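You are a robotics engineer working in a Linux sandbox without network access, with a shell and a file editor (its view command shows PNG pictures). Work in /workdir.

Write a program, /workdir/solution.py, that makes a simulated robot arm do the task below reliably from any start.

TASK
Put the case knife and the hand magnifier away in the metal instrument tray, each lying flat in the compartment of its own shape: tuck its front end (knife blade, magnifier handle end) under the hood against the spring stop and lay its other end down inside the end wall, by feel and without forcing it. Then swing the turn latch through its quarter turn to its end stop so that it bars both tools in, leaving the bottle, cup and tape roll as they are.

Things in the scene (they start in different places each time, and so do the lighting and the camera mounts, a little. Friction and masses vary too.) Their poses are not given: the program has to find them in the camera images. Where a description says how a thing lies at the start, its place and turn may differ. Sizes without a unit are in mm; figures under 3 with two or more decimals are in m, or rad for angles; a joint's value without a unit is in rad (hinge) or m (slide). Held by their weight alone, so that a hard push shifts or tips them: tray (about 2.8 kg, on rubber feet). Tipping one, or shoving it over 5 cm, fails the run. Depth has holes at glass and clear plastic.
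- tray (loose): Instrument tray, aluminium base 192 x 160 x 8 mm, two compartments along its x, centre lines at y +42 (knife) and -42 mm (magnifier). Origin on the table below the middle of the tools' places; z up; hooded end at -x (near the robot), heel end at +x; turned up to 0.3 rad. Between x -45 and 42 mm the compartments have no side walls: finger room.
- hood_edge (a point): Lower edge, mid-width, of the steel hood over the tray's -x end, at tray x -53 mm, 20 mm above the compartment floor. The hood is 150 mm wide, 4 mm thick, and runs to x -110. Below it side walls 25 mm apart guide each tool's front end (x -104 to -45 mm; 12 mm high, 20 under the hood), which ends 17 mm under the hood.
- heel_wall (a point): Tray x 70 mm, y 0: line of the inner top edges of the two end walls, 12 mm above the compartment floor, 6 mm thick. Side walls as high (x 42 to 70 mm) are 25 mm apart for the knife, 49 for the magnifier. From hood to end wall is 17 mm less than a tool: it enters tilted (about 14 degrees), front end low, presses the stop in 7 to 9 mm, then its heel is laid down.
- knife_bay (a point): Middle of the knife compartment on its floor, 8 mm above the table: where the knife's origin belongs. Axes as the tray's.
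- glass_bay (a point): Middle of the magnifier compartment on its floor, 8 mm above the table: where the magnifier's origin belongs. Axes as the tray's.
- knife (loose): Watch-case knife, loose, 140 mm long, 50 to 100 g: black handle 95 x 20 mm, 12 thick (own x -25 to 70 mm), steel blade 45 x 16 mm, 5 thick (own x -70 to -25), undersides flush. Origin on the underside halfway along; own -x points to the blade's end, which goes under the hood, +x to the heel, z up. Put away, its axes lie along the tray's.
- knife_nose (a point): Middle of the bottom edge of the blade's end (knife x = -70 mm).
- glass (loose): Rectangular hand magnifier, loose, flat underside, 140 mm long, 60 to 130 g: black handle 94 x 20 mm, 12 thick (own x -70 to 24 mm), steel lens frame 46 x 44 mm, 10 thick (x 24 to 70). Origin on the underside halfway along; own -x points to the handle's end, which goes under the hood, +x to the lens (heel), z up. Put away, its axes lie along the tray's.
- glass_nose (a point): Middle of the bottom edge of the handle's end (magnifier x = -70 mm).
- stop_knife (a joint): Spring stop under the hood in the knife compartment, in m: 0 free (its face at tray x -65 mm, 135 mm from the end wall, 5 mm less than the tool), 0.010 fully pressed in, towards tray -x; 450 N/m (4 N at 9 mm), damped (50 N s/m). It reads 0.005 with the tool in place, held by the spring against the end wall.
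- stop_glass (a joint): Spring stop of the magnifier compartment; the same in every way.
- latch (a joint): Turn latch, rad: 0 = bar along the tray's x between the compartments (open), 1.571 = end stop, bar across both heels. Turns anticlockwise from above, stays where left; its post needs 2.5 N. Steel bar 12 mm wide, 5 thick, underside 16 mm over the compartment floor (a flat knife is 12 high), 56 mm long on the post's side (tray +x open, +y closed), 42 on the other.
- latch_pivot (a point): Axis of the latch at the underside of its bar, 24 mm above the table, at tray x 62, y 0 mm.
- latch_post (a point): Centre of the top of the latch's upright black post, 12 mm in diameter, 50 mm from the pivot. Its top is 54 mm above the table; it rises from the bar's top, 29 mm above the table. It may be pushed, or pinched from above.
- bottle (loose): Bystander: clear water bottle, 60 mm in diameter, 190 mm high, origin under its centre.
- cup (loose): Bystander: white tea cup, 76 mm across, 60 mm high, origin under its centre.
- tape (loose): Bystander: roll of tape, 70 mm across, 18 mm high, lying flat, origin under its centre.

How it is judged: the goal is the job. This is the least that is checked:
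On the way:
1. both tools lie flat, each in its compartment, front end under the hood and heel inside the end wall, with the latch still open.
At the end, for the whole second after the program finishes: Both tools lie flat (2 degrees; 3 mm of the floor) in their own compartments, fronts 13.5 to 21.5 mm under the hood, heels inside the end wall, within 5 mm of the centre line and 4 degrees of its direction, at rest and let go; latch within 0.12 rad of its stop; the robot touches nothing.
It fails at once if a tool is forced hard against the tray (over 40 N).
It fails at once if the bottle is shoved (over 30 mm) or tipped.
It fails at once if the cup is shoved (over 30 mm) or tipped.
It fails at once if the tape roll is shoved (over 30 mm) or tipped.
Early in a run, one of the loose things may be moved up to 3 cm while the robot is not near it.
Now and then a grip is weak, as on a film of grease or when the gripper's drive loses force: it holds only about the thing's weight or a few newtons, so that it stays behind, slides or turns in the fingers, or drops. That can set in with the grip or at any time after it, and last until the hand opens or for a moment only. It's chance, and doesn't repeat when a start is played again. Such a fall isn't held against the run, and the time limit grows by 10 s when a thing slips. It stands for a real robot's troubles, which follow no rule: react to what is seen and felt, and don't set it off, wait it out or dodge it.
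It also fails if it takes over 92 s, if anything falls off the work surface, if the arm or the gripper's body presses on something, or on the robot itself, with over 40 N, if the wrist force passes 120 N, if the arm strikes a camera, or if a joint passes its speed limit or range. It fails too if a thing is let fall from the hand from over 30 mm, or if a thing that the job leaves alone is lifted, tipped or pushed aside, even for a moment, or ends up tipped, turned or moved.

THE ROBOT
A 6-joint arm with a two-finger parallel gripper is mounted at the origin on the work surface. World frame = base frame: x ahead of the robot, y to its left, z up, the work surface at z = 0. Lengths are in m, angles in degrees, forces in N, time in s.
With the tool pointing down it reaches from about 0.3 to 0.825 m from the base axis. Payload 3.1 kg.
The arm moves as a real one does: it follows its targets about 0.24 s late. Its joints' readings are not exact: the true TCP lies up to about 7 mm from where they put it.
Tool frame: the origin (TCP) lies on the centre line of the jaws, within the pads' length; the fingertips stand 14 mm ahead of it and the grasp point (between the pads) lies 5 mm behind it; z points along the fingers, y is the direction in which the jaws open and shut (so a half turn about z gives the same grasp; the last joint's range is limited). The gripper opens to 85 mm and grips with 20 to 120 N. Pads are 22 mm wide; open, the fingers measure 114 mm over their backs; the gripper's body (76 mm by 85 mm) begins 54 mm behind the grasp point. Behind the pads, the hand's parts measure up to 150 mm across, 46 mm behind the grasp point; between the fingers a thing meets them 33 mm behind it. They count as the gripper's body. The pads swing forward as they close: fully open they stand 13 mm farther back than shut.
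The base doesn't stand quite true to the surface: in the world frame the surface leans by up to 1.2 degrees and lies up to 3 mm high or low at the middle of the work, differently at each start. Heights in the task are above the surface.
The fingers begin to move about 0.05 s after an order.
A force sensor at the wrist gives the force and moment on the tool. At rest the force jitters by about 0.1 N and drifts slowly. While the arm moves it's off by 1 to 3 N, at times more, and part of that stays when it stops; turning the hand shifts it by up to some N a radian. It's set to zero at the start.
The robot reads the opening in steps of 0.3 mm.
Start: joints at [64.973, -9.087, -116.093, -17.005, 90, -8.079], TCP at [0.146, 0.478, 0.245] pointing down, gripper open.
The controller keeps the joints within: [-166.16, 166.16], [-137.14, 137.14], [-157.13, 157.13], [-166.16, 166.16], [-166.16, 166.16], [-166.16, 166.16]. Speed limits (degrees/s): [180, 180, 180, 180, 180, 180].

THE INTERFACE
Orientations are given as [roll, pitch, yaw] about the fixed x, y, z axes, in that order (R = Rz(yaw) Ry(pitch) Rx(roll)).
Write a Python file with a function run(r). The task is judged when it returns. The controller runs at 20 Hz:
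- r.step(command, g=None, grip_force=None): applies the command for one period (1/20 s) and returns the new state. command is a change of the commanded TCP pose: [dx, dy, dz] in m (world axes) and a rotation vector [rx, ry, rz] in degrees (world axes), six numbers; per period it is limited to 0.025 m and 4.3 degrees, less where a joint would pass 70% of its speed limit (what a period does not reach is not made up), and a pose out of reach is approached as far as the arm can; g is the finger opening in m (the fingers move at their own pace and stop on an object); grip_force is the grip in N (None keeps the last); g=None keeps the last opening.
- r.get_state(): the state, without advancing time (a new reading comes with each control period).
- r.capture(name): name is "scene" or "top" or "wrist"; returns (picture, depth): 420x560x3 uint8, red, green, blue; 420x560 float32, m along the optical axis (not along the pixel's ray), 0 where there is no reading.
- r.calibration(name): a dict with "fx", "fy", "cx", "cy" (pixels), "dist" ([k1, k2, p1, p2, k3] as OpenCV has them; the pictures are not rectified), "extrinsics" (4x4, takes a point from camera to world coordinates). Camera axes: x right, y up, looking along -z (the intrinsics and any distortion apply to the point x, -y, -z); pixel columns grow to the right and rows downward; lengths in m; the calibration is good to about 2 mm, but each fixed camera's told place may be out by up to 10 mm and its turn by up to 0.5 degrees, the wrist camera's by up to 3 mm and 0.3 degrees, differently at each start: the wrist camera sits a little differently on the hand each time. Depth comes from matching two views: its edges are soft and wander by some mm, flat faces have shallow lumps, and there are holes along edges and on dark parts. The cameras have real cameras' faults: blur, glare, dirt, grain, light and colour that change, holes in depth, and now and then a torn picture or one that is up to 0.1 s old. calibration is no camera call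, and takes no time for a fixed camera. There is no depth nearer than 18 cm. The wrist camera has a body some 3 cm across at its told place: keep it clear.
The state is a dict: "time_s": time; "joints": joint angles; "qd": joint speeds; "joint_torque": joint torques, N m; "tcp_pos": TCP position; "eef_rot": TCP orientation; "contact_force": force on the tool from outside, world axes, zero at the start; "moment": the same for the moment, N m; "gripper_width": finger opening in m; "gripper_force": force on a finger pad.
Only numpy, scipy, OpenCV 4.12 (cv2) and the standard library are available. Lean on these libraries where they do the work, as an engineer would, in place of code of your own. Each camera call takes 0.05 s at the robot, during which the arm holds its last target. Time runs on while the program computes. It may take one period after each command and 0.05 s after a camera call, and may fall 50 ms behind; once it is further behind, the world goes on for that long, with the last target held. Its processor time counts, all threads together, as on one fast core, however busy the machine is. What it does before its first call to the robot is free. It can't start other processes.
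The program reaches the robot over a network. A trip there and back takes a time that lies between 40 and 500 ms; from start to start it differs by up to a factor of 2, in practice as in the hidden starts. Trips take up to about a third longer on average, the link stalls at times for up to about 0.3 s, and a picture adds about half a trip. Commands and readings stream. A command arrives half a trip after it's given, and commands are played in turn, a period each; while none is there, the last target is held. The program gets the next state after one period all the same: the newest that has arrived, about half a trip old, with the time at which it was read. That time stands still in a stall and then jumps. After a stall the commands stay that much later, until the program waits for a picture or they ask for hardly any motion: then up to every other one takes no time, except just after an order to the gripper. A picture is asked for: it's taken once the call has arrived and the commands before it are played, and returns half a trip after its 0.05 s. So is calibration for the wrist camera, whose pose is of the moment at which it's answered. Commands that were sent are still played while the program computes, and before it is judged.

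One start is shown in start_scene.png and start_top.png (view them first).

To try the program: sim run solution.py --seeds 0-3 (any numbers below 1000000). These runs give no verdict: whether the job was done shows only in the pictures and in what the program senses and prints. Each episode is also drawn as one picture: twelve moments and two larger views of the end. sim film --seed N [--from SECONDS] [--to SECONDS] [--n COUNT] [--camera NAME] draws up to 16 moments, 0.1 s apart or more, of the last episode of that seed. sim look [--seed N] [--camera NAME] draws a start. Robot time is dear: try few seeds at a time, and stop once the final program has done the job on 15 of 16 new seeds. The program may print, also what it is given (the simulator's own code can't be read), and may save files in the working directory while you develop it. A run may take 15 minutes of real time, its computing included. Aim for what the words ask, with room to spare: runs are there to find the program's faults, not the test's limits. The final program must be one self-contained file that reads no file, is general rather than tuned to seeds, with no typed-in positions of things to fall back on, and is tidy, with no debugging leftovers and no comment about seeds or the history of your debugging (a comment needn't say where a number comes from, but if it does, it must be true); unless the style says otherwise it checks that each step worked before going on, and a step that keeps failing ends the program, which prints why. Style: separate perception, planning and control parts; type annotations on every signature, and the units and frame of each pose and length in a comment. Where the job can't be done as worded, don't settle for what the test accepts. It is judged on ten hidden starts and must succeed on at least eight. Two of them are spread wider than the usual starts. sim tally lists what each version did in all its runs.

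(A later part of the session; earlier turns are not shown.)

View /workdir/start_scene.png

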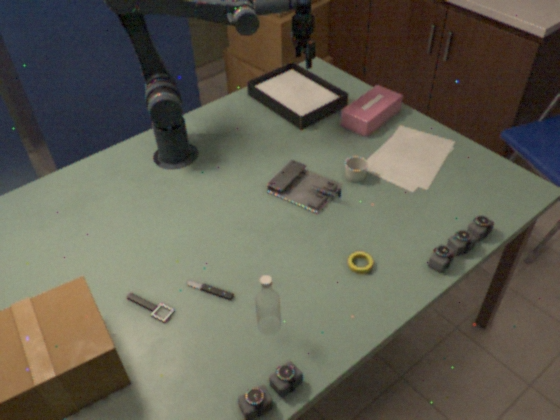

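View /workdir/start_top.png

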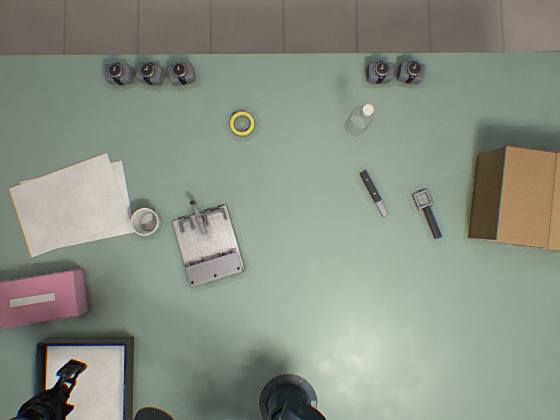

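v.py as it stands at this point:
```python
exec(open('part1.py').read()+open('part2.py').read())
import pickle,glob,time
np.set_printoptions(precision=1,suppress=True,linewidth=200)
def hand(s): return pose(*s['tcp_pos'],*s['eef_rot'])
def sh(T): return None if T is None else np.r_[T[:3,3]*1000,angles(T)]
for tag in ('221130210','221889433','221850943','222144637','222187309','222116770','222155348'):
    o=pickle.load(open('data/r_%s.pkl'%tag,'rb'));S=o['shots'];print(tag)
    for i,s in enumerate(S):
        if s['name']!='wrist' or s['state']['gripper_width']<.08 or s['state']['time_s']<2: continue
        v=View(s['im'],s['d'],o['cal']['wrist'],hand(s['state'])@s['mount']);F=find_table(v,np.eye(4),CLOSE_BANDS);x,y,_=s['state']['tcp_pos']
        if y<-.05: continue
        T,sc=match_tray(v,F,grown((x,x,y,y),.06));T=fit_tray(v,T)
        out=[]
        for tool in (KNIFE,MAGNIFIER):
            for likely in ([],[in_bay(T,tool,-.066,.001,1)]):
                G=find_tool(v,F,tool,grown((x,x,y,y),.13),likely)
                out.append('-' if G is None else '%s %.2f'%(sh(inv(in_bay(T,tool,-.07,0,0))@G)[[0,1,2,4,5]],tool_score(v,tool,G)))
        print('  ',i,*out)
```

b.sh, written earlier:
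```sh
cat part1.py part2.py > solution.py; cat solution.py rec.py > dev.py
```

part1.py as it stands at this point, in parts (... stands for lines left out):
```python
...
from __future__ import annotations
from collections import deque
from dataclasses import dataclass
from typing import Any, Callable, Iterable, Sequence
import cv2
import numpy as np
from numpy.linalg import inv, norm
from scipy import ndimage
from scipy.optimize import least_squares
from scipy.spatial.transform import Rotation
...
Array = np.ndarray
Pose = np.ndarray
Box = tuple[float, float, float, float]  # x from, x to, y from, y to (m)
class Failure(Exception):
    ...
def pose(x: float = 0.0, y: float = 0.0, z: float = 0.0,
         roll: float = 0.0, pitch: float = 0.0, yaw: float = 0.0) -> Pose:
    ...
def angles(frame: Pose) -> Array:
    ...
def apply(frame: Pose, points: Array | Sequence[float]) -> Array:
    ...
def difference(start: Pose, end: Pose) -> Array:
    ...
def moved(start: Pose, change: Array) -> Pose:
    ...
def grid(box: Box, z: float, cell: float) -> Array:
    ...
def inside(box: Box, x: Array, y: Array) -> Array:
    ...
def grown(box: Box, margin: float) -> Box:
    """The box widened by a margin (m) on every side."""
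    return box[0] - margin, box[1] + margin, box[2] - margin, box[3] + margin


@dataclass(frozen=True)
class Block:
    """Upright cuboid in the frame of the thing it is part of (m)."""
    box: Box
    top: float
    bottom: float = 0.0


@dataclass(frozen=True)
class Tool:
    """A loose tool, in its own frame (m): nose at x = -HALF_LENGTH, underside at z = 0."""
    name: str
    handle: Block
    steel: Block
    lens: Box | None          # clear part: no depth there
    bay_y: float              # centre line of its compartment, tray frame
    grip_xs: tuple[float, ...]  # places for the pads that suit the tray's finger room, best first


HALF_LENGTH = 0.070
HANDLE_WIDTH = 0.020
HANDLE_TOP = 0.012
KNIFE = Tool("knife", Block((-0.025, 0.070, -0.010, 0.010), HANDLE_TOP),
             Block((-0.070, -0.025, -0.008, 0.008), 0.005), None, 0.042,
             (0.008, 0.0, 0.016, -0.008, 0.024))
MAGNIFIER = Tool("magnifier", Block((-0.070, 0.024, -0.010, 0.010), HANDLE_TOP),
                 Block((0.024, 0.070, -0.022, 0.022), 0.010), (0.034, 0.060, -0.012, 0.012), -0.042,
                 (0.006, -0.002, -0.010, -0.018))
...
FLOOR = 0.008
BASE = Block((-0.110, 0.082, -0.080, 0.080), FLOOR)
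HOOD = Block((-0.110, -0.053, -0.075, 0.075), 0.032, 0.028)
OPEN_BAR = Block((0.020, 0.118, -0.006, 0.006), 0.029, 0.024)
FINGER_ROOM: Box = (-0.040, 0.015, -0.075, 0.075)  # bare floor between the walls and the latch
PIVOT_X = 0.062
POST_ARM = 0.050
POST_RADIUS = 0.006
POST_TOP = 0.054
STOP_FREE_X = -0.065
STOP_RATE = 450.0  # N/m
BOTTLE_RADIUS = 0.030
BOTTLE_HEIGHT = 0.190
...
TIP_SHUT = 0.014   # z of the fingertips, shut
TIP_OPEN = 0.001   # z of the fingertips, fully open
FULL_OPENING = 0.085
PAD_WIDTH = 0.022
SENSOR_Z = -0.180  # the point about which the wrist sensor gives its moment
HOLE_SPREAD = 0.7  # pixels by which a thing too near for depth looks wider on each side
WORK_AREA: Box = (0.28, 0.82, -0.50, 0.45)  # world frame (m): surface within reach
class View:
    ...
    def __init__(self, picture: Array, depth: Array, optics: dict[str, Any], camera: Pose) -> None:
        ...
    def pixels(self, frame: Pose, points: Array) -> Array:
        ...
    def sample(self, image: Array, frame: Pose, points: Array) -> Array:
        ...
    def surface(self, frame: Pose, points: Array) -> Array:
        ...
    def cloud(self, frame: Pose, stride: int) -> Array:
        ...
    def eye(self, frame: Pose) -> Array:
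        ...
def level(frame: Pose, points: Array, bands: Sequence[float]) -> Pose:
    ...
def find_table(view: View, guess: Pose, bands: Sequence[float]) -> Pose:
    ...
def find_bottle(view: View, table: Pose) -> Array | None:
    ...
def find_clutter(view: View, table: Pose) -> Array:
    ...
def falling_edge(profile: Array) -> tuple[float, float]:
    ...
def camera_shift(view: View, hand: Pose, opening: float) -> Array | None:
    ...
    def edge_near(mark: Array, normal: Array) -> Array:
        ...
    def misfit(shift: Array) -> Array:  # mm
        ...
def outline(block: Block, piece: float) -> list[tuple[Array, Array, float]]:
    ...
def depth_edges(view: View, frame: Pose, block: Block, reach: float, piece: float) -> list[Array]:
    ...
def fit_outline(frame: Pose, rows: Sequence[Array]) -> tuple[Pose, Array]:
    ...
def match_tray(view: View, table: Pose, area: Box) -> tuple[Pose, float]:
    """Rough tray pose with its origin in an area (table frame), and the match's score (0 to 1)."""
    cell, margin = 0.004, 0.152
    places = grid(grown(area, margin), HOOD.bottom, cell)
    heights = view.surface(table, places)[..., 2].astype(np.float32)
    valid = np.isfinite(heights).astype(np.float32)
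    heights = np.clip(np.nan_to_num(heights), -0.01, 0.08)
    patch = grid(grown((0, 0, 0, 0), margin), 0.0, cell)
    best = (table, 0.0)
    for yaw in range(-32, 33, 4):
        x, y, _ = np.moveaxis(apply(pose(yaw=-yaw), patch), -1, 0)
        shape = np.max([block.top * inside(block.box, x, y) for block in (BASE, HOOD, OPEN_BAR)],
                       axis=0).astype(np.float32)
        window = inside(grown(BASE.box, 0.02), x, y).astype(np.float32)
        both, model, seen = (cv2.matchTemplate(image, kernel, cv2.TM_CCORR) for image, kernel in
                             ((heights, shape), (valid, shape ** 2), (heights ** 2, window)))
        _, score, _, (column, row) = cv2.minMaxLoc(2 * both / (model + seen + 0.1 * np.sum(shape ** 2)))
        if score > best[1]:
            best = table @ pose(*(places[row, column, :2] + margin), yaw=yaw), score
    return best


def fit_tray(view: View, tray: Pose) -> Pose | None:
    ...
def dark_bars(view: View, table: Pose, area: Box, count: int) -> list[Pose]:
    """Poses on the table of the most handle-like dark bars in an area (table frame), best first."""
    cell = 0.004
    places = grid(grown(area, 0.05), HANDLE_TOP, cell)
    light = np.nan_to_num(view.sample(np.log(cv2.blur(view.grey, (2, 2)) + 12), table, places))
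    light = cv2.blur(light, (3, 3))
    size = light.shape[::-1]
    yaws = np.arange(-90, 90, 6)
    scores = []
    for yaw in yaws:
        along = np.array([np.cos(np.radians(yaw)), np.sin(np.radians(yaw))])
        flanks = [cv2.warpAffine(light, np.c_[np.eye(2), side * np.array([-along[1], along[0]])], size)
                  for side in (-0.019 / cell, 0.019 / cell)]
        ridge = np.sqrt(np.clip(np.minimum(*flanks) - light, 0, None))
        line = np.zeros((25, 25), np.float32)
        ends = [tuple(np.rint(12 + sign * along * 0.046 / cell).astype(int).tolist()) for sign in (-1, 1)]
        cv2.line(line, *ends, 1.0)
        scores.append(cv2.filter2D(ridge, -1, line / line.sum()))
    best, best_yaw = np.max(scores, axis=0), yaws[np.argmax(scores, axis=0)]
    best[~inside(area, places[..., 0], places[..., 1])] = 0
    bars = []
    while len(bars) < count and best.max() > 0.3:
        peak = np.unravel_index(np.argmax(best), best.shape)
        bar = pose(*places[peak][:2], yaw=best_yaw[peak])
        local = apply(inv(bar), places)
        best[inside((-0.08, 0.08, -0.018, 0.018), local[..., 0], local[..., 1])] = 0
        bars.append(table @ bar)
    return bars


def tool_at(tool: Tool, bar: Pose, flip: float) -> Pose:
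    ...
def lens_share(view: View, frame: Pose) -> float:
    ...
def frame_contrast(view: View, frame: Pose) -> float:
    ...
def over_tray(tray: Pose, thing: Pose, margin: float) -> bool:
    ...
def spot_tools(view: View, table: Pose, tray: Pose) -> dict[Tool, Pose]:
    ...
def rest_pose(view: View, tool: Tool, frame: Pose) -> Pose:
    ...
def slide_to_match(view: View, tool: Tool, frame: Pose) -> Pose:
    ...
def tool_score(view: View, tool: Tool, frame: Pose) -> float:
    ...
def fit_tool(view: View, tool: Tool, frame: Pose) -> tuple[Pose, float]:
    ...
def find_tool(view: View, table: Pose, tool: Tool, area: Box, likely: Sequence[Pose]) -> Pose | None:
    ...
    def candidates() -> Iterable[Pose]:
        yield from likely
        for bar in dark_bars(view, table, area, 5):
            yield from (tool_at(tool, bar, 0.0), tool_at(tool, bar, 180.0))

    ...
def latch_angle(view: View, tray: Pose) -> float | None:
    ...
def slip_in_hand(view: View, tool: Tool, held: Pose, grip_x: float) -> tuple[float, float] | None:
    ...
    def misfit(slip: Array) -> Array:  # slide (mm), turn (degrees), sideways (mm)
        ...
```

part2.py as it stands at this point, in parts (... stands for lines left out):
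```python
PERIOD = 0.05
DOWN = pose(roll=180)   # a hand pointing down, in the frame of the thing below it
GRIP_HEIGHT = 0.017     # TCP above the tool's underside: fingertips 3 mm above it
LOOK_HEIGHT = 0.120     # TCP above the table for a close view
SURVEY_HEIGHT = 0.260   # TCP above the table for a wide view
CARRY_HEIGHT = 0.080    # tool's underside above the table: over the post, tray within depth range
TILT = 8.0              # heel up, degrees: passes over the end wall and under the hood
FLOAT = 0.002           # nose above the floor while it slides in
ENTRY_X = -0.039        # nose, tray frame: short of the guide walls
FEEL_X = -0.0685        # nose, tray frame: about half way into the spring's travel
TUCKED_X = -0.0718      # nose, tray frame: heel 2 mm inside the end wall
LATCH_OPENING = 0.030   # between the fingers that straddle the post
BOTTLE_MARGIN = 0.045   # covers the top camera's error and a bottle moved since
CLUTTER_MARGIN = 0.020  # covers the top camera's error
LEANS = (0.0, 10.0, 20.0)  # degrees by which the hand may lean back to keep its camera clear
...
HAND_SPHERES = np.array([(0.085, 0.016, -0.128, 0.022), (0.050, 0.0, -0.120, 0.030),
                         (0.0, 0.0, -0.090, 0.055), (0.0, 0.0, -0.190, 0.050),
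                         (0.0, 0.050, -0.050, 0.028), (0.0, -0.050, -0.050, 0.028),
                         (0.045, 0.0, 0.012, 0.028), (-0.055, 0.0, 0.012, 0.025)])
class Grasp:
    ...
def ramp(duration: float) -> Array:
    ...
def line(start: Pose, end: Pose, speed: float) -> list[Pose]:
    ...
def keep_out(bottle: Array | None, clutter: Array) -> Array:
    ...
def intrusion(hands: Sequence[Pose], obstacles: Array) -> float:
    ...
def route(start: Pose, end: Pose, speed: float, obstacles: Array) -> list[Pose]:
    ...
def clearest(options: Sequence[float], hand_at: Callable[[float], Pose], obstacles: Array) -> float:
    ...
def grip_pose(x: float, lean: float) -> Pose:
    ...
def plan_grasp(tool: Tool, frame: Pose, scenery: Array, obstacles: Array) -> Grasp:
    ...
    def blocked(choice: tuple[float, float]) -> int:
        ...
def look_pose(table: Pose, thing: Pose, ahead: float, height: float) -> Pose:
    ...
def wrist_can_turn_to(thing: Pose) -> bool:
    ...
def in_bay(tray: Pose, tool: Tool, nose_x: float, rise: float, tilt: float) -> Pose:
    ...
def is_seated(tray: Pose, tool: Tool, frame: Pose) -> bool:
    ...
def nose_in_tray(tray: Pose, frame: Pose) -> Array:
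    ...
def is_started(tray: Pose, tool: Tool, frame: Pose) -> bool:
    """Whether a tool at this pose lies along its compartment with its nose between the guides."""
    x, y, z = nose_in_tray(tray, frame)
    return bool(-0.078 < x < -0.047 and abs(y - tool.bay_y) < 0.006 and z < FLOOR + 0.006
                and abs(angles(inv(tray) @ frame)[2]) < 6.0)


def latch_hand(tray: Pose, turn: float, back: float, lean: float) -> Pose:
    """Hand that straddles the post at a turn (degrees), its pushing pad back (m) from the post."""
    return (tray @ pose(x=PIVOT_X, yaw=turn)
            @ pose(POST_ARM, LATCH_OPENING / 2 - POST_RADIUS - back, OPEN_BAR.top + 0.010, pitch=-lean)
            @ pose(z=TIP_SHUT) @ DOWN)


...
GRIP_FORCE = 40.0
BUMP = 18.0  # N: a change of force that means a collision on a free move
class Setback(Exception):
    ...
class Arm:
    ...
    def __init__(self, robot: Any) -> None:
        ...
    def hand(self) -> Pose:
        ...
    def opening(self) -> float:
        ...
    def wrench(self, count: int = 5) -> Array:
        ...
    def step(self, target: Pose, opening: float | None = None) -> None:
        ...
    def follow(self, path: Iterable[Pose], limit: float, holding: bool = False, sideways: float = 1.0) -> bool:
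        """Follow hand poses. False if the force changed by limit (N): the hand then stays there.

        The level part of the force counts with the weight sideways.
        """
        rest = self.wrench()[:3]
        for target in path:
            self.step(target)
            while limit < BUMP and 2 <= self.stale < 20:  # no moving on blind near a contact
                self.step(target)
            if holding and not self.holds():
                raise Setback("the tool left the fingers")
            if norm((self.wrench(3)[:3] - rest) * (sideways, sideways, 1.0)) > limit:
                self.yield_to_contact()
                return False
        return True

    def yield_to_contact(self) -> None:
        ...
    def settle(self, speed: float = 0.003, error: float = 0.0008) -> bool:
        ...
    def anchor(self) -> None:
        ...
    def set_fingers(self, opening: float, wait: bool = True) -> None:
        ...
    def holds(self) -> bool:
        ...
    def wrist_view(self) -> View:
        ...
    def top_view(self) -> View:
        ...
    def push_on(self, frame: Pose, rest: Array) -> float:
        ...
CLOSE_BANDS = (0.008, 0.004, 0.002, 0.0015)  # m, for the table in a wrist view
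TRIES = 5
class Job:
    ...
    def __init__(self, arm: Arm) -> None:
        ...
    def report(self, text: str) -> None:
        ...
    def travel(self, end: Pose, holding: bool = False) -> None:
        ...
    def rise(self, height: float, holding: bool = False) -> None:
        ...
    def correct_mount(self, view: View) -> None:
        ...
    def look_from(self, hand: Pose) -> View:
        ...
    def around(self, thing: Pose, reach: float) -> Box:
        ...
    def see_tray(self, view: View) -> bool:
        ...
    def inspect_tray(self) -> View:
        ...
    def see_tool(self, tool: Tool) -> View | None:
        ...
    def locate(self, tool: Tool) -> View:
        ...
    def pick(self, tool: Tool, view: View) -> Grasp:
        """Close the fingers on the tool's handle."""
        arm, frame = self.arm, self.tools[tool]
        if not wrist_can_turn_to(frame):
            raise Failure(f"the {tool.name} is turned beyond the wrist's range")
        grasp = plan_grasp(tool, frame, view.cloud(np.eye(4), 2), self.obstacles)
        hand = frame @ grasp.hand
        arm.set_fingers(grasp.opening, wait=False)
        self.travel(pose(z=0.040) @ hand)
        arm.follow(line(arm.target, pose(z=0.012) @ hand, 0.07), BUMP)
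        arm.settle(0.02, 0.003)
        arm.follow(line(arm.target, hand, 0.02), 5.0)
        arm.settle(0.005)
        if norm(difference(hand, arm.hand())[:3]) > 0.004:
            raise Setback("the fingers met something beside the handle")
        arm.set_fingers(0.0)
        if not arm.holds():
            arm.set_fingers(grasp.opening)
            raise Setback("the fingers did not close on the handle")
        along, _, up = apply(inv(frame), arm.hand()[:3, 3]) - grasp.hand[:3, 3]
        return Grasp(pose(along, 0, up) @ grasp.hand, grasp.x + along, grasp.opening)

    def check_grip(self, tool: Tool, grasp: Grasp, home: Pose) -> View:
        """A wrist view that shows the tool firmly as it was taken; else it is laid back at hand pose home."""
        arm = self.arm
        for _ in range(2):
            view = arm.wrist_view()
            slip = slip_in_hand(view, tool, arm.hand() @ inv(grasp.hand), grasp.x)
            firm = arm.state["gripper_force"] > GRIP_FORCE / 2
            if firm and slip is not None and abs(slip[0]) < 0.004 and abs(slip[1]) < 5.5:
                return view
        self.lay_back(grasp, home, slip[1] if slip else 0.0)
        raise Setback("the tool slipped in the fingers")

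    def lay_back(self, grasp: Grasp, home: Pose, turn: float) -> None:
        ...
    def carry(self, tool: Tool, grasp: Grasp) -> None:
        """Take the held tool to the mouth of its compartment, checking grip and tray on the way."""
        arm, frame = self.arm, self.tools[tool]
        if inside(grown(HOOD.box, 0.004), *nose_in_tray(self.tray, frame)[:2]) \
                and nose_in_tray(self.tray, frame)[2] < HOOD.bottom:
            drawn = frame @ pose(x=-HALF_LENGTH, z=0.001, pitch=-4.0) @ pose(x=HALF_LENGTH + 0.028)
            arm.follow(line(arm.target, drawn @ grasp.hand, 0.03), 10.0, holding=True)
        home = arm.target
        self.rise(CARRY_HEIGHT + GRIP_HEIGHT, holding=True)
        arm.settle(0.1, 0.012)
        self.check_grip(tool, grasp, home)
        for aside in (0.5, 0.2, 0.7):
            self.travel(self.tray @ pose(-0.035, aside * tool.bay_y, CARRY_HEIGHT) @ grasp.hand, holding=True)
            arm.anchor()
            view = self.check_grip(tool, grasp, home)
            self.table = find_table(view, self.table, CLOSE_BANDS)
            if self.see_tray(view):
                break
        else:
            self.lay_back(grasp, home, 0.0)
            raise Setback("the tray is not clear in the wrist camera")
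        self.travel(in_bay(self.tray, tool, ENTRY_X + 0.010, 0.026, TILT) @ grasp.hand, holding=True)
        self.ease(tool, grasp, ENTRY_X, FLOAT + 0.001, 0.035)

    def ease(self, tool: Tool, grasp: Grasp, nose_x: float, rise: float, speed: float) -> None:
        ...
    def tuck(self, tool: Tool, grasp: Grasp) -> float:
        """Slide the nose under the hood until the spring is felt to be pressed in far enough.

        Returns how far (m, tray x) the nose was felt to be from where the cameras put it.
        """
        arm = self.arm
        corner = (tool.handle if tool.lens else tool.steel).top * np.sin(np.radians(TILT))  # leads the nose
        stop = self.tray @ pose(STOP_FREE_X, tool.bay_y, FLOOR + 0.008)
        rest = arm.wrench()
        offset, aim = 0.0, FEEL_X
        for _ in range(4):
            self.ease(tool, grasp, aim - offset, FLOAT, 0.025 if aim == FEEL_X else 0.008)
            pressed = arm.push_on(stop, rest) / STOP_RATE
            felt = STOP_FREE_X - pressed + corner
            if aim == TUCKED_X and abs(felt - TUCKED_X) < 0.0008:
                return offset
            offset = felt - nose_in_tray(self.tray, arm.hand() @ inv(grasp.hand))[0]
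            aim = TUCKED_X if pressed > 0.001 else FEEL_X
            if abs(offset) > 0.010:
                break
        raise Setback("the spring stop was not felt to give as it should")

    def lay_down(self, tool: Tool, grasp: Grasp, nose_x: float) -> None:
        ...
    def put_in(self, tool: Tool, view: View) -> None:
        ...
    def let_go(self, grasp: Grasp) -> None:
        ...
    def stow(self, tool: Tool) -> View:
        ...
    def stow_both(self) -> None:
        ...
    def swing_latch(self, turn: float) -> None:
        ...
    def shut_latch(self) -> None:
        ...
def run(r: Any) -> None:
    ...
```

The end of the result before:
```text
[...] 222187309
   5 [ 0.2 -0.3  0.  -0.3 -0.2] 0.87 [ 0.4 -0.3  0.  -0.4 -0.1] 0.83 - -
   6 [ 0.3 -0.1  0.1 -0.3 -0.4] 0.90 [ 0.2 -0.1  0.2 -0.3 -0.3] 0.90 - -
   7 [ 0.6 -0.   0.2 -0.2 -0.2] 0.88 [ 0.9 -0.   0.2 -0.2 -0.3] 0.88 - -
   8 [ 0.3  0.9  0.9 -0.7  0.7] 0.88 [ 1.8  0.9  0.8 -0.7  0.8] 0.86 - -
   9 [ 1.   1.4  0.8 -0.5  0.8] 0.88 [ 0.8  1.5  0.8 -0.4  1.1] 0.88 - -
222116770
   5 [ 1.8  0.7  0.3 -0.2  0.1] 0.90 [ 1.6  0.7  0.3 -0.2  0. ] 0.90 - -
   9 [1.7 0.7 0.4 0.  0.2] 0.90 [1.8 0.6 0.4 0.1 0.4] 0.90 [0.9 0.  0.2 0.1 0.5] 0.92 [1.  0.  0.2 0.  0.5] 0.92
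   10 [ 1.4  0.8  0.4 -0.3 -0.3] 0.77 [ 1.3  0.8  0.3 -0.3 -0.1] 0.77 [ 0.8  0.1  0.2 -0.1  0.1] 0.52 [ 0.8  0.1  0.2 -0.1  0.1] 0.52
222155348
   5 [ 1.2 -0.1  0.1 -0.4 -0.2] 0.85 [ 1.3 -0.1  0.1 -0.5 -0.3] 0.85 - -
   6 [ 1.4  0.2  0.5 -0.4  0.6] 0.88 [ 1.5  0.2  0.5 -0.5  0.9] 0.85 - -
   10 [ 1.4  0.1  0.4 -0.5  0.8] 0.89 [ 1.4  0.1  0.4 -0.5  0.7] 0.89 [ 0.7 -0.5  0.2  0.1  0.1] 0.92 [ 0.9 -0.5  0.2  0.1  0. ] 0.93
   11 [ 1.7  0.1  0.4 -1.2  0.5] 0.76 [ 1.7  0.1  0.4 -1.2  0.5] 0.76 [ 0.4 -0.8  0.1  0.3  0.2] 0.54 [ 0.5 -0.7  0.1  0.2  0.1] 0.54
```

```bash
cd /workdir; python3 - <<'E'
def rep(a,b):
    global s
    assert s.count(a)>=1,a
    s=s.replace(a,b)
s=open('part1.py').read()
rep('''    light = cv2.blur(light, (3, 3))
''','''    heights = view.surface(table, places)[..., 2]
    valid = cv2.blur(np.isfinite(heights).astype(float), (3, 3))
    heights = cv2.blur(np.nan_to_num(heights).clip(-0.005, 0.045), (3, 3)) / (valid + 0.01)
    light = cv2.blur(light, (3, 3)) - 25 * heights.astype(np.float32)  # raised counts as dark
''')
rep("the most handle-like dark bars in","the most handle-like dark, raised bars in")
rep("dark_bars(view, table, area, 5)","dark_bars(view, table, area, 7)")
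open('part1.py','w').write(s)
E
cat >> v.py <<'E'
def V(o): return View(o[0],o[1],o[2],np.array(o[2]['extrinsics']))
for f in sorted(glob.glob('data/s_*')):
    o=pickle.load(open(f,'rb'))
    v=V(o['top']);F=find_table(v,np.eye(4),(.02,.01,.006,.004));T,sc=match_tray(v,F,WORK_AREA)
    print({k.name:sh(x)[[0,1,5]] for k,x in spot_tools(v,F,T).items()})
E
OMP_NUM_THREADS=1 python3 v.py
```

```text
221130210
   8 - - [ 5.7 -0.7  6.4 -5.1  0.9] 0.92 [ 5.7 -0.8  6.4 -5.1  0.9] 0.92
221889433
   4 [ 1.4  0.3  0.3 -0.1 -0. ] 0.86 [ 1.5  0.2  0.3  0.  -0. ] 0.86 - -
   19 [ 0.9  0.2  0.3 -0.  -0.1] 0.87 [1.  0.2 0.3 0.1 0.1] 0.86 [ 0.5  0.1  0.1  0.3 -0.1] 0.91 [ 0.2  0.1  0.1  0.1 -0.2] 0.91
   20 [ 1.   0.1  0.2 -0.4  0.1] 0.73 [ 0.7  0.1  0.3 -0.3  0. ] 0.76 [ 0.6 -0.   0.1  0.1 -0.1] 0.49 [ 0.6 -0.   0.1  0.1 -0.3] 0.50
221850943
   4 [ 0.9 -0.3  0.2  0.1 -0.9] 0.91 [ 0.9 -0.3  0.2  0.1 -0.9] 0.91 - -
   9 [ 0.8  0.2  0.1 -0.1 -0.2] 0.89 [ 0.8  0.2  0.1 -0.1 -0.2] 0.90 [-0.3  0.8  0.   0.3  0.2] 0.92 [-0.3  0.8  0.   0.4  0.2] 0.91
   10 [ 1.1  0.4  0.1 -0.4 -0.4] 0.76 [ 0.9  0.5  0.  -0.3 -0.6] 0.76 [ 0.2  0.9  0.2  0.6 -0.2] 0.50 [ 0.1  0.9  0.2  0.6 -0.3] 0.51
222144637
   5 [ 2.6  0.2  0.3 -0.3 -0.6] 0.89 [ 2.5  0.2  0.3 -0.3 -0.5] 0.89 - -
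   6 [ 1.3  2.3  1.  -0.4  1.2] 0.88 [ 1.1  2.3  1.  -0.4  1.3] 0.90 - -
   10 [ 1.8  2.3  1.1 -0.5  1. ] 0.88 [ 1.7  2.2  1.1 -0.4  0.9] 0.88 [ 0.5 -1.2  0.4  0.1 -0.3] 0.91 [ 0.7 -1.2  0.3  0.1 -0.5] 0.93
   11 [ 1.7  1.8  0.9 -1.2  0.2] 0.72 [ 1.6  2.   0.9 -1.1  0.5] 0.72 [-0.3 -1.5  0.3  0.  -0.3] 0.58 [-0.3 -1.5  0.3  0.  -0.3] 0.58
222187309
   5 [ 0.2 -0.3  0.  -0.3 -0.2] 0.87 [ 0.4 -0.3  0.  -0.4 -0.1] 0.83 - -
   6 [ 0.4 -0.1  0.2 -0.1 -0.3] 0.90 [ 0.2 -0.1  0.2 -0.3 -0.3] 0.90 - -
   7 [ 0.7 -0.1  0.2 -0.2 -0. ] 0.87 [ 0.9 -0.   0.2 -0.2 -0.3] 0.88 - -
   8 [ 0.6  0.9  0.9 -0.7  0.8] 0.86 [ 1.8  0.9  0.8 -0.7  0.8] 0.86 - -
   9 [ 0.8  1.5  0.9 -0.4  1.3] 0.88 [ 0.8  1.5  0.8 -0.4  1.1] 0.88 - -
222116770
   5 [ 1.6  0.7  0.3 -0.2 -0. ] 0.90 [ 1.6  0.7  0.3 -0.2  0. ] 0.90 - -
   9 [1.7 0.7 0.4 0.  0.2] 0.90 [1.8 0.6 0.4 0.1 0.4] 0.90 [0.9 0.  0.2 0.1 0.5] 0.92 [1.  0.  0.2 0.  0.5] 0.92
   10 [ 1.4  0.8  0.4 -0.3 -0.3] 0.77 [ 1.3  0.8  0.3 -0.3 -0.1] 0.77 [0.9 0.1 0.1 0.  0.1] 0.50 [0.9 0.1 0.1 0.  0.1] 0.50
222155348
   5 [ 1.2 -0.1  0.1 -0.4 -0.2] 0.85 [ 1.3 -0.1  0.1 -0.5 -0.3] 0.85 - -
   6 [ 1.4  0.2  0.5 -0.4  0.6] 0.88 [ 1.5  0.2  0.5 -0.5  0.9] 0.85 - -
   10 [ 1.5  0.1  0.5 -0.4  1.1] 0.90 [ 1.4  0.1  0.4 -0.5  0.7] 0.89 [ 0.7 -0.5  0.2  0.1  0.1] 0.92 [ 0.9 -0.5  0.2  0.1  0. ] 0.93
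   11 [ 1.5  0.1  0.4 -1.2  0.6] 0.74 [ 1.5  0.1  0.5 -1.1  0.7] 0.74 [ 0.5 -0.7  0.1  0.3  0.2] 0.54 [ 0.5 -0.7  0.1  0.2  0.1] 0.54
{'magnifier': array([ 568.5, -118.8,  -12. ]), 'knife': array([ 544. , -241.3,  -12. ])}
{'magnifier': array([ 520.4, -133.2,   12. ]), 'knife': array([ 479.9, -289.3,  -12. ])}
{'magnifier': array([ 528.4, -105.2,   12. ]), 'knife': array([ 415.4, -298. ,   -0. ])}
{'magnifier': array([548.9, -96.4,  -6. ]), 'knife': array([ 568. , -310.7,   12. ])}
{'magnifier': array([ 472.6, -371.5,  -36. ]), 'knife': array([ 426.5, -282.7,  -30. ])}
{'magnifier': array([ 520.8, -159.6,    6. ]), 'knife': array([ 551.6, -383.6,   -6. ])}
{'magnifier': array([ 513.9, -338.5,   30. ]), 'knife': array([ 523.5, -222. ,   -0. ])}
{'magnifier': array([ 577., -158.,    0.]), 'knife': array([ 576. , -406.6,   12. ])}
{'magnifier': array([ 444.9, -340.4,   -6. ]), 'knife': array([ 470.5, -242.7,  -30. ])}
{'magnifier': array([ 409.9, -357.5,  -30. ]), 'knife': array([ 619.5, -258. ,    0. ])}
{'magnifier': array([ 456.8, -236.4,   -6. ]), 'knife': array([ 443.5, -395.6,   -6. ])}
{'magnifier': array([ 517., -410.,   -0.]), 'knife': array([ 420.6, -287. ,  -18. ])}
{'magnifier': array([ 604.4, -141.2,   12. ]), 'knife': array([ 453.4, -280.8,  -24. ])}
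{'magnifier': array([ 475.9, -126.9,   18. ]), 'knife': array([ 600.6, -295. ,  -18. ])}
```

```bash
cd /workdir; sh b.sh; sim run dev.py --seeds 8-13 > o1.txt; grep -v -e printed -e drawn -e "fit_tray \[" o1.txt
```

```text
seed 8: ran (50.83 s, 2.08 s of it while the program computed)
  peaks (forces smoothed over 0.04 s; joint_speed as a share of its limit): {'wrist_N': 7.15, 'joint_speed': 0.39}
            5.0 find_tool ('knife', [485.7, -236.7, -1.1, -0.5, 0.8, -28.0], 0.94)
      5.0 s  taking the knife
            9.0 slip_in_hand -1.5 mm 2.5 deg
           11.4 slip_in_hand -1.5 mm 3.2 deg
           15.3 push_on (4.1, array([ 2. ,  0.1, -0. ]))
           16.1 push_on (6.9, array([ 3.3, -0.1,  0.4]))
           16.1 tuck -0.6
           20.4 latch_angle 1.4
           20.4 find_tool ('knife', [489.4, 182.2, 6.1, -0.3, 1.0, 10.0], 0.88)
                seat knife [0.5, 0.2, 0.1, -0.0, 0.0, -0.2]
     20.4 s  the knife is seated
           23.1 find_tool ('magnifier', [446.2, -336.3, -0.7, -0.2, 0.9, -7.2], 0.94)
     23.1 s  taking the magnifier
           27.2 slip_in_hand -0.7 mm 1.3 deg
           30.0 slip_in_hand -0.7 mm 1.7 deg
           33.8 push_on (5.4, array([ 2.4, -0.4,  0.2]))
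           34.5 push_on (7.8, array([ 3.5, -0.5,  0.6]))
           34.5 tuck -0.8
           39.0 latch_angle 2.0
           39.0 find_tool ('magnifier', [504.0, 99.2, 6.6, -0.3, 1.0, 9.6], 0.93)
                seat magnifier [0.5, 0.2, 0.2, 0.0, 0.0, -0.5]
     39.0 s  the magnifier is seated
                seat knife [1.1, 0.2, 0.0, -0.0, -0.2, -0.5]
           49.3 latch_angle 89.9
     49.3 s  the latch is shut
    shifts [[0.2, 0.8, 0.7], [0.0, 0.7, 0.9], [-0.1, 0.6, 1.2], [0.1, 0.7, 0.9], [-0.1, 0.6, 1.2], None]
    log 222497066 end 49.4417
seed 9: ran (51.16 s, 1.46 s of it while the program computed)
  peaks (forces smoothed over 0.04 s; joint_speed as a share of its limit): {'wrist_N': 10.41, 'joint_speed': 0.37}
            5.1 find_tool ('knife', [597.2, -236.7, -3.8, -0.3, 1.1, 2.9], 0.89)
      5.1 s  taking the knife
            9.0 slip_in_hand -0.1 mm 0.3 deg
           12.7 slip_in_hand -0.3 mm -1.9 deg
           16.4 push_on (4.4, array([1.9, 0.4, 0.1]))
           17.1 push_on (7.1, array([3. , 0.9, 0.3]))
           17.1 tuck -0.6
           21.2 latch_angle 8.0
           21.2 find_tool ('knife', [575.5, 142.4, 2.3, -0.4, 1.1, 9.9], 0.9)
                seat knife [1.6, -0.3, 0.2, -0.0, -0.2, -0.2]
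     21.2 s  the knife is seated
           24.0 find_tool ('magnifier', [407.0, -357.7, 0.2, -0.7, 0.9, -24.0], 0.95)
     24.0 s  taking the magnifier
           28.0 slip_in_hand -0.6 mm -1.6 deg
           30.8 slip_in_hand -0.8 mm -3.0 deg
           34.9 push_on (6.3, array([ 3. , -0.1, -0. ]))
           35.5 push_on (8.0, array([ 3.7, -0.1,  0.3]))
           35.5 tuck -1.6
           39.8 latch_angle 8.2
           39.8 find_tool ('magnifier', [589.0, 60.0, 3.0, -0.3, 1.5, 9.8], 0.93)
                seat magnifier [0.1, 0.3, 0.2, 0.1, 0.2, -0.3]
     39.8 s  the magnifier is seated
                seat knife [1.2, -0.2, 0.2, -0.0, -0.2, -0.8]
           49.6 latch_angle 90.3
     49.6 s  the latch is shut
    shifts [[-0.3, -1.2, 0.6], [-0.6, -1.3, 0.9], None, [-0.5, -1.3, 0.8], None, None]
    log 222509521 end 49.725
seed 10: ran (49.12 s, 1.38 s of it while the program computed)
  peaks (forces smoothed over 0.04 s; joint_speed as a share of its limit): {'wrist_N': 10.48, 'joint_speed': 0.45}
            5.2 find_tool ('knife', [447.1, -395.8, -4.0, 0.7, 1.3, -3.8], 0.9)
      5.2 s  taking the knife
            9.1 slip_in_hand -1.0 mm 4.5 deg
           11.9 slip_in_hand -1.0 mm 0.7 deg
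           15.8 push_on (4.5, array([ 2.1,  0.1, -0.1]))
           16.5 push_on (7.0, array([3.3, 0.5, 0.2]))
           16.5 tuck -0.7
           20.5 latch_angle 2.5
           20.5 find_tool ('knife', [590.2, 82.5, 5.8, 0.2, 1.1, -12.7], 0.91)
                seat knife [0.2, 0.1, 0.1, -0.0, -0.3, -1.2]
     20.5 s  the knife is seated
           22.9 find_tool ('magnifier', [446.4, -225.0, -2.3, 0.5, 1.3, -7.9], 0.95)
     22.9 s  taking the magnifier
           26.7 slip_in_hand -0.4 mm -2.2 deg
           28.8 slip_in_hand -0.6 mm -0.6 deg
           32.5 push_on (5.6, array([ 2.6, -0.3, -0.3]))
           33.4 push_on (8.1, array([ 3.6, -0. ,  0.1]))
           33.4 tuck -0.8
           37.6 latch_angle 2.5
           37.6 find_tool ('magnifier', [573.9, 0.5, 5.6, 0.3, 1.3, -12.2], 0.92)
                seat magnifier [0.5, 0.5, 0.2, 0.0, -0.1, -0.7]
     37.6 s  the magnifier is seated
                seat knife [0.4, 0.3, 0.1, -0.0, -0.1, -0.7]
           47.6 latch_angle 90.4
     47.6 s  the latch is shut
    shifts [[1.3, 1.7, -0.7], [1.0, 1.8, -0.4], None, [1.1, 1.9, -0.4], [1.0, 1.8, -0.6], None]
    log 222496588 end 47.75
seed 11: ran (53.32 s, 1.88 s of it while the program computed)
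  peaks (forces smoothed over 0.04 s; joint_speed as a share of its limit): {'wrist_N': 13.17, 'joint_speed': 0.44}
            4.6 find_tool ('knife', [436.8, -304.7, -5.0, -0.4, -0.0, -17.8], 0.94)
      4.6 s  taking the knife
            8.5 slip_in_hand -1.2 mm 3.8 deg
           11.8 slip_in_hand -1.2 mm 5.3 deg
           15.9 push_on (4.4, array([ 2.1, -0.2,  0.5]))
           16.7 push_on (7.2, array([ 3.3, -0.9,  0. ]))
           16.7 tuck -0.7
           20.8 latch_angle 5.2
           20.8 find_tool ('knife', [517.7, 233.0, 0.0, -0.8, -0.1, -16.2], 0.85)
                seat knife [0.8, -0.8, 0.1, -0.1, -0.0, -0.4]
     20.8 s  the knife is seated
           24.2 find_tool ('magnifier', [529.1, -406.9, -4.3, -0.4, 0.1, 0.0], 0.94)
     24.2 s  taking the magnifier
           28.1 slip_in_hand -0.4 mm 0.5 deg
           32.2 slip_in_hand -0.4 mm -0.2 deg
           36.1 push_on (4.4, array([ 2.2,  0.3, -0.1]))
           37.2 push_on (7.8, array([ 3.8, -1. , -0.1]))
           37.2 tuck 0.5
           41.6 latch_angle 4.9
           41.6 find_tool ('magnifier', [494.3, 153.9, 1.0, -0.7, 0.2, -15.6], 0.88)
                seat magnifier [-0.0, 0.6, 0.0, 0.1, 0.3, 0.1]
     41.6 s  the magnifier is seated
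                seat knife [1.6, -0.4, 0.2, -0.1, -0.1, -0.2]
           51.6 latch_angle 89.5
     51.6 s  the latch is shut
    shifts [[2.0, -0.9, -0.5], [1.7, -1.2, -0.3], None, [1.6, -1.2, -0.1], None, None]
    log 222507403 end 51.9167
seed 12: ran (51.89 s, 2.08 s of it while the program computed)
  peaks (forces smoothed over 0.04 s; joint_speed as a share of its limit): {'wrist_N': 10.95, 'joint_speed': 0.43}
            4.8 find_tool ('knife', [452.9, -290.6, -2.7, -0.1, -0.4, -24.8], 0.89)
      4.8 s  taking the knife
            8.7 slip_in_hand 0.0 mm -1.8 deg
           12.4 slip_in_hand -0.4 mm 0.9 deg
           16.4 push_on (4.7, array([2.3, 0.2, 0.3]))
           17.4 push_on (6.9, array([ 3.2, -0.8, -0.1]))
           17.4 tuck -1.0
           21.5 latch_angle 7.6
           21.5 find_tool ('knife', [600.1, 197.1, 2.6, -0.5, -0.6, -10.2], 0.85)
                seat knife [1.2, 0.3, 0.2, -0.0, -0.4, 0.6]
     21.5 s  the knife is seated
           23.8 find_tool ('magnifier', [602.9, -148.7, -2.5, -0.4, -0.1, 14.2], 0.94)
     23.8 s  taking the magnifier
                clearest 10.0 0.0
           28.0 slip_in_hand 0.1 mm -2.3 deg
           31.1 slip_in_hand 0.2 mm -2.4 deg
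           35.1 push_on (5.7, array([ 2.7,  0.3, -0.1]))
           35.8 push_on (8.0, array([3.9, 0.4, 0.2]))
           35.8 tuck -0.9
           40.5 latch_angle 7.6
           40.5 find_tool ('magnifier', [583.8, 114.6, 3.3, -0.5, -0.6, -11.1], 0.91)
                seat magnifier [0.8, 0.0, 0.3, 0.0, -0.3, -0.2]
     40.5 s  the magnifier is seated
                seat knife [1.4, 0.3, 0.2, -0.0, -0.3, 0.3]
           50.3 latch_angle 90.0
     50.3 s  the latch is shut
    shifts [[-1.6, 0.0, 2.0], [-1.7, -0.0, 2.2], [-1.9, -0.1, 2.4], [-1.8, 0.0, 2.5], [-1.9, -0.1, 2.4], [-1.9, -0.1, 2.5]]
    log 222615592 end 50.5083
seed 13: ran (52.51 s, 2.73 s of it while the program computed)
  peaks (forces smoothed over 0.04 s; joint_speed as a share of its limit): {'wrist_N': 7.59, 'joint_speed': 0.38}
            6.0 find_tool ('knife', [596.2, -298.9, -5.3, -0.1, 1.1, -20.5], 0.92)
      6.0 s  taking the knife
           10.3 slip_in_hand -0.8 mm 1.4 deg
           13.6 slip_in_hand -0.8 mm 0.4 deg
           17.4 push_on (4.7, array([2.2, 0.4, 0.2]))
           18.1 push_on (7.1, array([3.1, 0.6, 0.7]))
           18.1 tuck -0.8
           22.2 latch_angle 7.9
           22.2 find_tool ('knife', [509.0, 176.4, 6.9, -0.2, 1.0, -8.1], 0.9)
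                seat knife [0.9, -0.4, 0.1, 0.0, -0.1, -0.5]
     22.2 s  the knife is seated
           25.0 find_tool ('magnifier', [480.4, -147.9, -2.4, 0.6, 0.8, 21.4], 0.91)
     25.0 s  taking the magnifier
           29.0 slip_in_hand -0.2 mm 1.1 deg
           31.2 slip_in_hand -0.1 mm 0.5 deg
           35.2 push_on (5.2, array([2.5, 0.1, 0.2]))
           36.1 push_on (7.9, array([3.8, 0.1, 0.2]))
           36.1 tuck -0.3
           40.8 latch_angle 7.5
           40.8 find_tool ('magnifier', [498.1, 93.8, 7.4, -0.1, 0.6, -7.6], 0.92)
                seat magnifier [0.9, 0.1, 0.4, 0.0, -0.4, -0.0]
     40.8 s  the magnifier is seated
                seat knife [1.1, -0.3, 0.1, 0.0, -0.0, -0.6]
           51.0 latch_angle 90.1
     51.0 s  the latch is shut
    shifts [[-0.5, -1.8, 1.6], [-0.8, -1.7, 1.9], None, [-0.8, -1.6, 1.7], None, [-1.6, -1.8, 2.3]]
    log 222615709 end 51.1167
6 run
```

```bash
cd /workdir; python3 - <<'E'
def rep(a,b):
    global s
    assert s.count(a)>=1,a
    s=s.replace(a,b)
s=open('part2.py').read()
rep("z < FLOOR + 0.006\n","z < FLOOR + 0.016\n")
rep('''def latch_hand(''','''def way_out(tray: Pose, frame: Pose) -> list[Pose]:
    """Tool poses that draw a nose out from under the hood, heel up; none if it is not under it."""
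    x, y, z = nose_in_tray(tray, frame)
    if not inside(grown(HOOD.box, 0.004), x, y) or z > HOOD.bottom:
        return []
    _, pitch, yaw = angles(inv(tray) @ frame)
    nose = tray @ pose(x, y, max(z, FLOOR + FLOAT), yaw=yaw)
    return [nose @ pose(x=back, pitch=min(pitch, -TILT)) @ pose(x=HALF_LENGTH) for back in (0.0, ENTRY_X - x)]


def latch_hand(''')
a=s.index("        arm, frame = self.arm, self.tools[tool]\n        if inside(grown(HOOD"); b=s.index("        home = arm.target\n")
s=s[:a]+'''        arm = self.arm
        for frame in way_out(self.tray, self.tools[tool]):
            if not arm.follow(line(arm.target, frame @ grasp.hand, 0.025), 10.0, holding=True):
                raise Setback("the tool caught on the tray")
'''+s[b:]
rep("abs(slip[1]) < 5.5","abs(slip[1]) < tool.turn_noise")
open('part2.py','w').write(s)
s=open('part1.py').read()
rep("best first\n\n\nHALF","best first\n    turn_noise: float         # degrees of turn in the fingers that its silhouette can show by chance\n\n\nHALF")
rep("(0.008, 0.0, 0.016, -0.008, 0.024))","(0.008, 0.0, 0.016, -0.008, 0.024), 7.5)")
rep("(0.006, -0.002, -0.010, -0.018))","(0.006, -0.002, -0.010, -0.018), 5.0)")
open('part1.py','w').write(s)
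E
cat > inj.py <<'E'
# ---- fault injection (development only) ----
def _once(tool,kind):
    if PLAN.get(tool.name) and PLAN[tool.name][0]==kind:
        PLAN[tool.name].pop(0); print('      INJECT',tool.name,kind); return True
    return False
def _drop(arm):
    arm.step(arm.target,0.026)
    for _ in range(4): arm.step(arm.target)
    arm.step(arm.target,0.0)
    for _ in range(4): arm.step(arm.target)
    raise Setback('the tool left the fingers')
_see=Job.see_tray;_cur=[None]
def _st(self,view):
    x=_see(self,view)
    if self.arm.holds() and _once(_cur[0],'view'): _drop(self.arm)
    return x
Job.see_tray=_st
_ease=Job.ease
def _e(self,tool,grasp,nose_x,rise,speed):
    if nose_x==ENTRY_X and _once(tool,'hover'): _drop(self.arm)
    _ease(self,tool,grasp,nose_x,rise,speed)
    if nose_x==FEEL_X and _once(tool,'wall'): _drop(self.arm)
    if nose_x==ENTRY_X and _once(tool,'entry'): _drop(self.arm)
Job.ease=_e
_pick=Job.pick
def _p(self,tool,view):
    _cur[0]=tool
    for kind,a in (('heelup',-25.),('heeldown',28.)):
        if _once(tool,kind):
            global LEANS,grip_pose
            keep=grip_pose
            grip_pose=lambda x,lean:pose(x,0,.007,pitch=-a)@pose(z=TIP_SHUT)@DOWN
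            g=_pick(self,tool,view);grip_pose=keep
            home=self.tools[tool]@grip_pose(g.x,0.)
            self.rise(.09,True);self.travel(pose(z=.08)@home,True)
            g=Grasp(grip_pose(g.x,0.),g.x,g.opening);self.arm.settle()
            self.check_grip(tool,g,home)
    return _pick(self,tool,view)
Job.pick=_p
E
sh b.sh
t(){ (cat dev.py; echo "PLAN=$2"; cat inj.py) > dev_$1.py; sim run dev_$1.py --seeds $1 > o_$1.txt; }
t 20 "{'knife':['view'],'magnifier':['wall']}"; t 21 "{'knife':['heelup','wall'],'magnifier':['heeldown','hover']}"; cat o_20.txt o_21.txt | grep -v -e printed -e "fit_tray \[" -e shifts
```

```text
seed 20: ran (61.9 s, 4.45 s of it while the program computed)
  peaks (forces smoothed over 0.04 s; joint_speed as a share of its limit): {'wrist_N': 14.75, 'joint_speed': 0.48}
            4.7 find_tool ('knife', [536.6, -162.7, -2.0, -0.6, 0.5, 38.1], 0.94)
      4.7 s  taking the knife
            8.8 slip_in_hand 0.5 mm -1.7 deg
           11.4 slip_in_hand 0.5 mm 0.5 deg
          INJECT knife view
     12.4 s  knife: the tool left the fingers
           13.6 latch_angle 5.5
           13.6 find_tool ('knife', [561.9, 20.9, 24.8, 0.6, 9.0, 6.5], 0.49)
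                seat knife [-7.4, -29.0, 20.5, 1.3, 8.9, 5.2]
     13.6 s  taking the knife
           18.0 slip_in_hand 0.5 mm -2.2 deg
           19.4 slip_in_hand 0.5 mm -5.6 deg
           23.3 push_on (6.1, array([ 3. , -0.1,  1. ]))
           23.8 push_on (7.2, array([ 3.3, -0.2,  1.3]))
           23.8 tuck -2.2
           25.1 guard 4.0
           27.3 latch_angle 5.6
           27.3 find_tool ('knife', [569.5, 49.1, 8.1, -0.7, 0.3, 0.4], 0.55)
                seat knife [1.3, -0.7, 4.0, 0.0, 0.3, -0.9]
     27.3 s  taking the knife
           34.4 push_on (6.9, array([ 3.5, -0.5,  0.2]))
           34.6 push_on (6.9, array([ 3.4, -0.5,  0.1]))
           34.6 tuck -2.8
           36.0 guard 4.0
           38.3 latch_angle 5.9
           38.3 find_tool ('knife', [568.9, 49.8, 7.7, -0.8, 0.3, 0.3], 0.58)
                seat knife [0.6, -0.2, 4.0, -0.1, 0.2, -1.0]
     38.3 s  taking the knife
           45.1 push_on (6.4, array([ 3. , -0.3,  0.3]))
           45.6 push_on (7.1, array([ 3.4, -0.4,  0.2]))
           45.6 tuck -2.3
           47.0 guard 4.0
           49.2 latch_angle 5.2
           49.2 find_tool ('knife', [569.6, 50.0, 7.4, -0.8, 0.2, 1.1], 0.5)
                seat knife [1.5, -0.1, 3.8, -0.1, 0.1, -0.3]
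     49.2 s  taking the knife
           56.3 push_on (7.3, array([ 3.4, -0.4,  0.4]))
           56.5 push_on (7.2, array([ 3.3, -0.4,  0.1]))
           56.5 tuck -3.3
           57.9 guard 4.0
           60.1 latch_angle 5.4
           60.1 find_tool ('knife', [569.2, 50.4, 7.2, -0.8, 0.0, 0.6], 0.7)
                seat knife [0.8, 0.2, 3.6, -0.1, -0.1, -0.6]
    stopped: the knife is not seated after 5 tries
    log 222842113 end 60.5667
seed 20 drawn, picture: /workdir/pics/film_31_20.png
1 run
seed 21: ran (93.08 s, 3.71 s of it while the program computed)
  peaks (forces smoothed over 0.04 s; joint_speed as a share of its limit): {'wrist_N': 13.92, 'joint_speed': 0.59}
            4.8 find_tool ('knife', [584.5, -182.3, -0.9, -1.0, 1.3, -15.9], 0.89)
      4.8 s  taking the knife
          INJECT knife heelup
           10.5 slip_in_hand -4.6 mm -16.7 deg
           10.7 slip_in_hand -3.8 mm -18.6 deg
     13.5 s  knife: the tool slipped in the fingers
           15.7 find_tool ('knife', [579.9, -181.6, -0.8, -1.0, 1.3, -15.9], 0.9)
     15.7 s  taking the knife
           19.6 slip_in_hand -1.2 mm -3.4 deg
           22.0 slip_in_hand -1.1 mm -0.7 deg
          INJECT knife wall
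     26.9 s  knife: the tool left the fingers
           28.8 latch_angle 4.1
           28.8 find_tool ('knife', [602.9, 93.9, 10.7, -1.0, -3.8, -13.3], 0.84)
                seat knife [5.8, 0.8, 6.4, 0.1, -5.2, 0.4]
     28.8 s  taking the knife
           35.4 push_on (4.9, array([ 2.6, -0.7, -0.1]))
           36.1 push_on (7.1, array([ 3.4, -0.8, -0.3]))
           36.1 tuck -0.9
           40.2 latch_angle 3.8
           40.2 find_tool ('knife', [597.6, 93.8, 4.5, -1.1, 1.3, -14.3], 0.85)
                seat knife [1.1, -0.2, 0.2, -0.0, -0.1, -0.6]
     40.2 s  the knife is seated
           42.9 find_tool ('magnifier', [537.4, -392.1, 1.6, -0.7, 1.4, -8.6], 0.94)
     42.9 s  taking the magnifier
          INJECT magnifier heeldown
           48.2 slip_in_hand 6.6 mm 39.4 deg
           48.4 slip_in_hand 4.4 mm 35.2 deg
     51.6 s  magnifier: the tool slipped in the fingers
           53.5 find_tool ('magnifier', [546.5, -393.8, 1.5, -0.8, 1.4, -9.1], 0.93)
     53.5 s  taking the magnifier
           57.6 slip_in_hand -0.9 mm -4.3 deg
           60.5 slip_in_hand -0.7 mm -3.2 deg
          INJECT magnifier hover
     62.1 s  magnifier: the tool left the fingers
           64.4 latch_angle 3.5
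           64.4 find_tool ('magnifier', [606.7, 3.0, 13.8, -0.8, -5.3, -17.3], 0.92)
           65.0 latch_angle 3.7
           65.0 find_tool ('magnifier', [606.9, 3.1, 14.0, -0.8, -5.5, -17.4], 0.92)
           65.9 latch_angle 3.8
           65.9 find_tool ('magnifier', [606.6, 3.1, 13.9, -0.8, -5.4, -17.4], 0.92)
                seat magnifier [31.1, -2.4, 8.7, 0.4, -6.7, -3.7]
     65.9 s  taking the magnifier
           70.2 slip_in_hand -0.7 mm -1.5 deg
           72.1 slip_in_hand -0.6 mm -1.6 deg
           75.9 push_on (5.9, array([2.9, 0.1, 0. ]))
           76.6 push_on (8.1, array([3.7, 0.2, 0.2]))
           76.6 tuck -1.2
           81.5 latch_angle 4.1
           81.5 find_tool ('magnifier', [577.6, 11.8, 6.0, -1.1, 1.8, -14.0], 0.91)
                seat magnifier [1.0, -0.5, 0.1, 0.0, 0.4, -0.2]
     81.5 s  the magnifier is seated
                seat knife [1.3, -0.2, 0.3, -0.0, 0.0, -0.2]
           91.5 latch_angle 90.0
     91.5 s  the latch is shut
    log 223085248 end 91.6917
seed 21 drawn, picture: /workdir/pics/film_32_21.png
1 run
```

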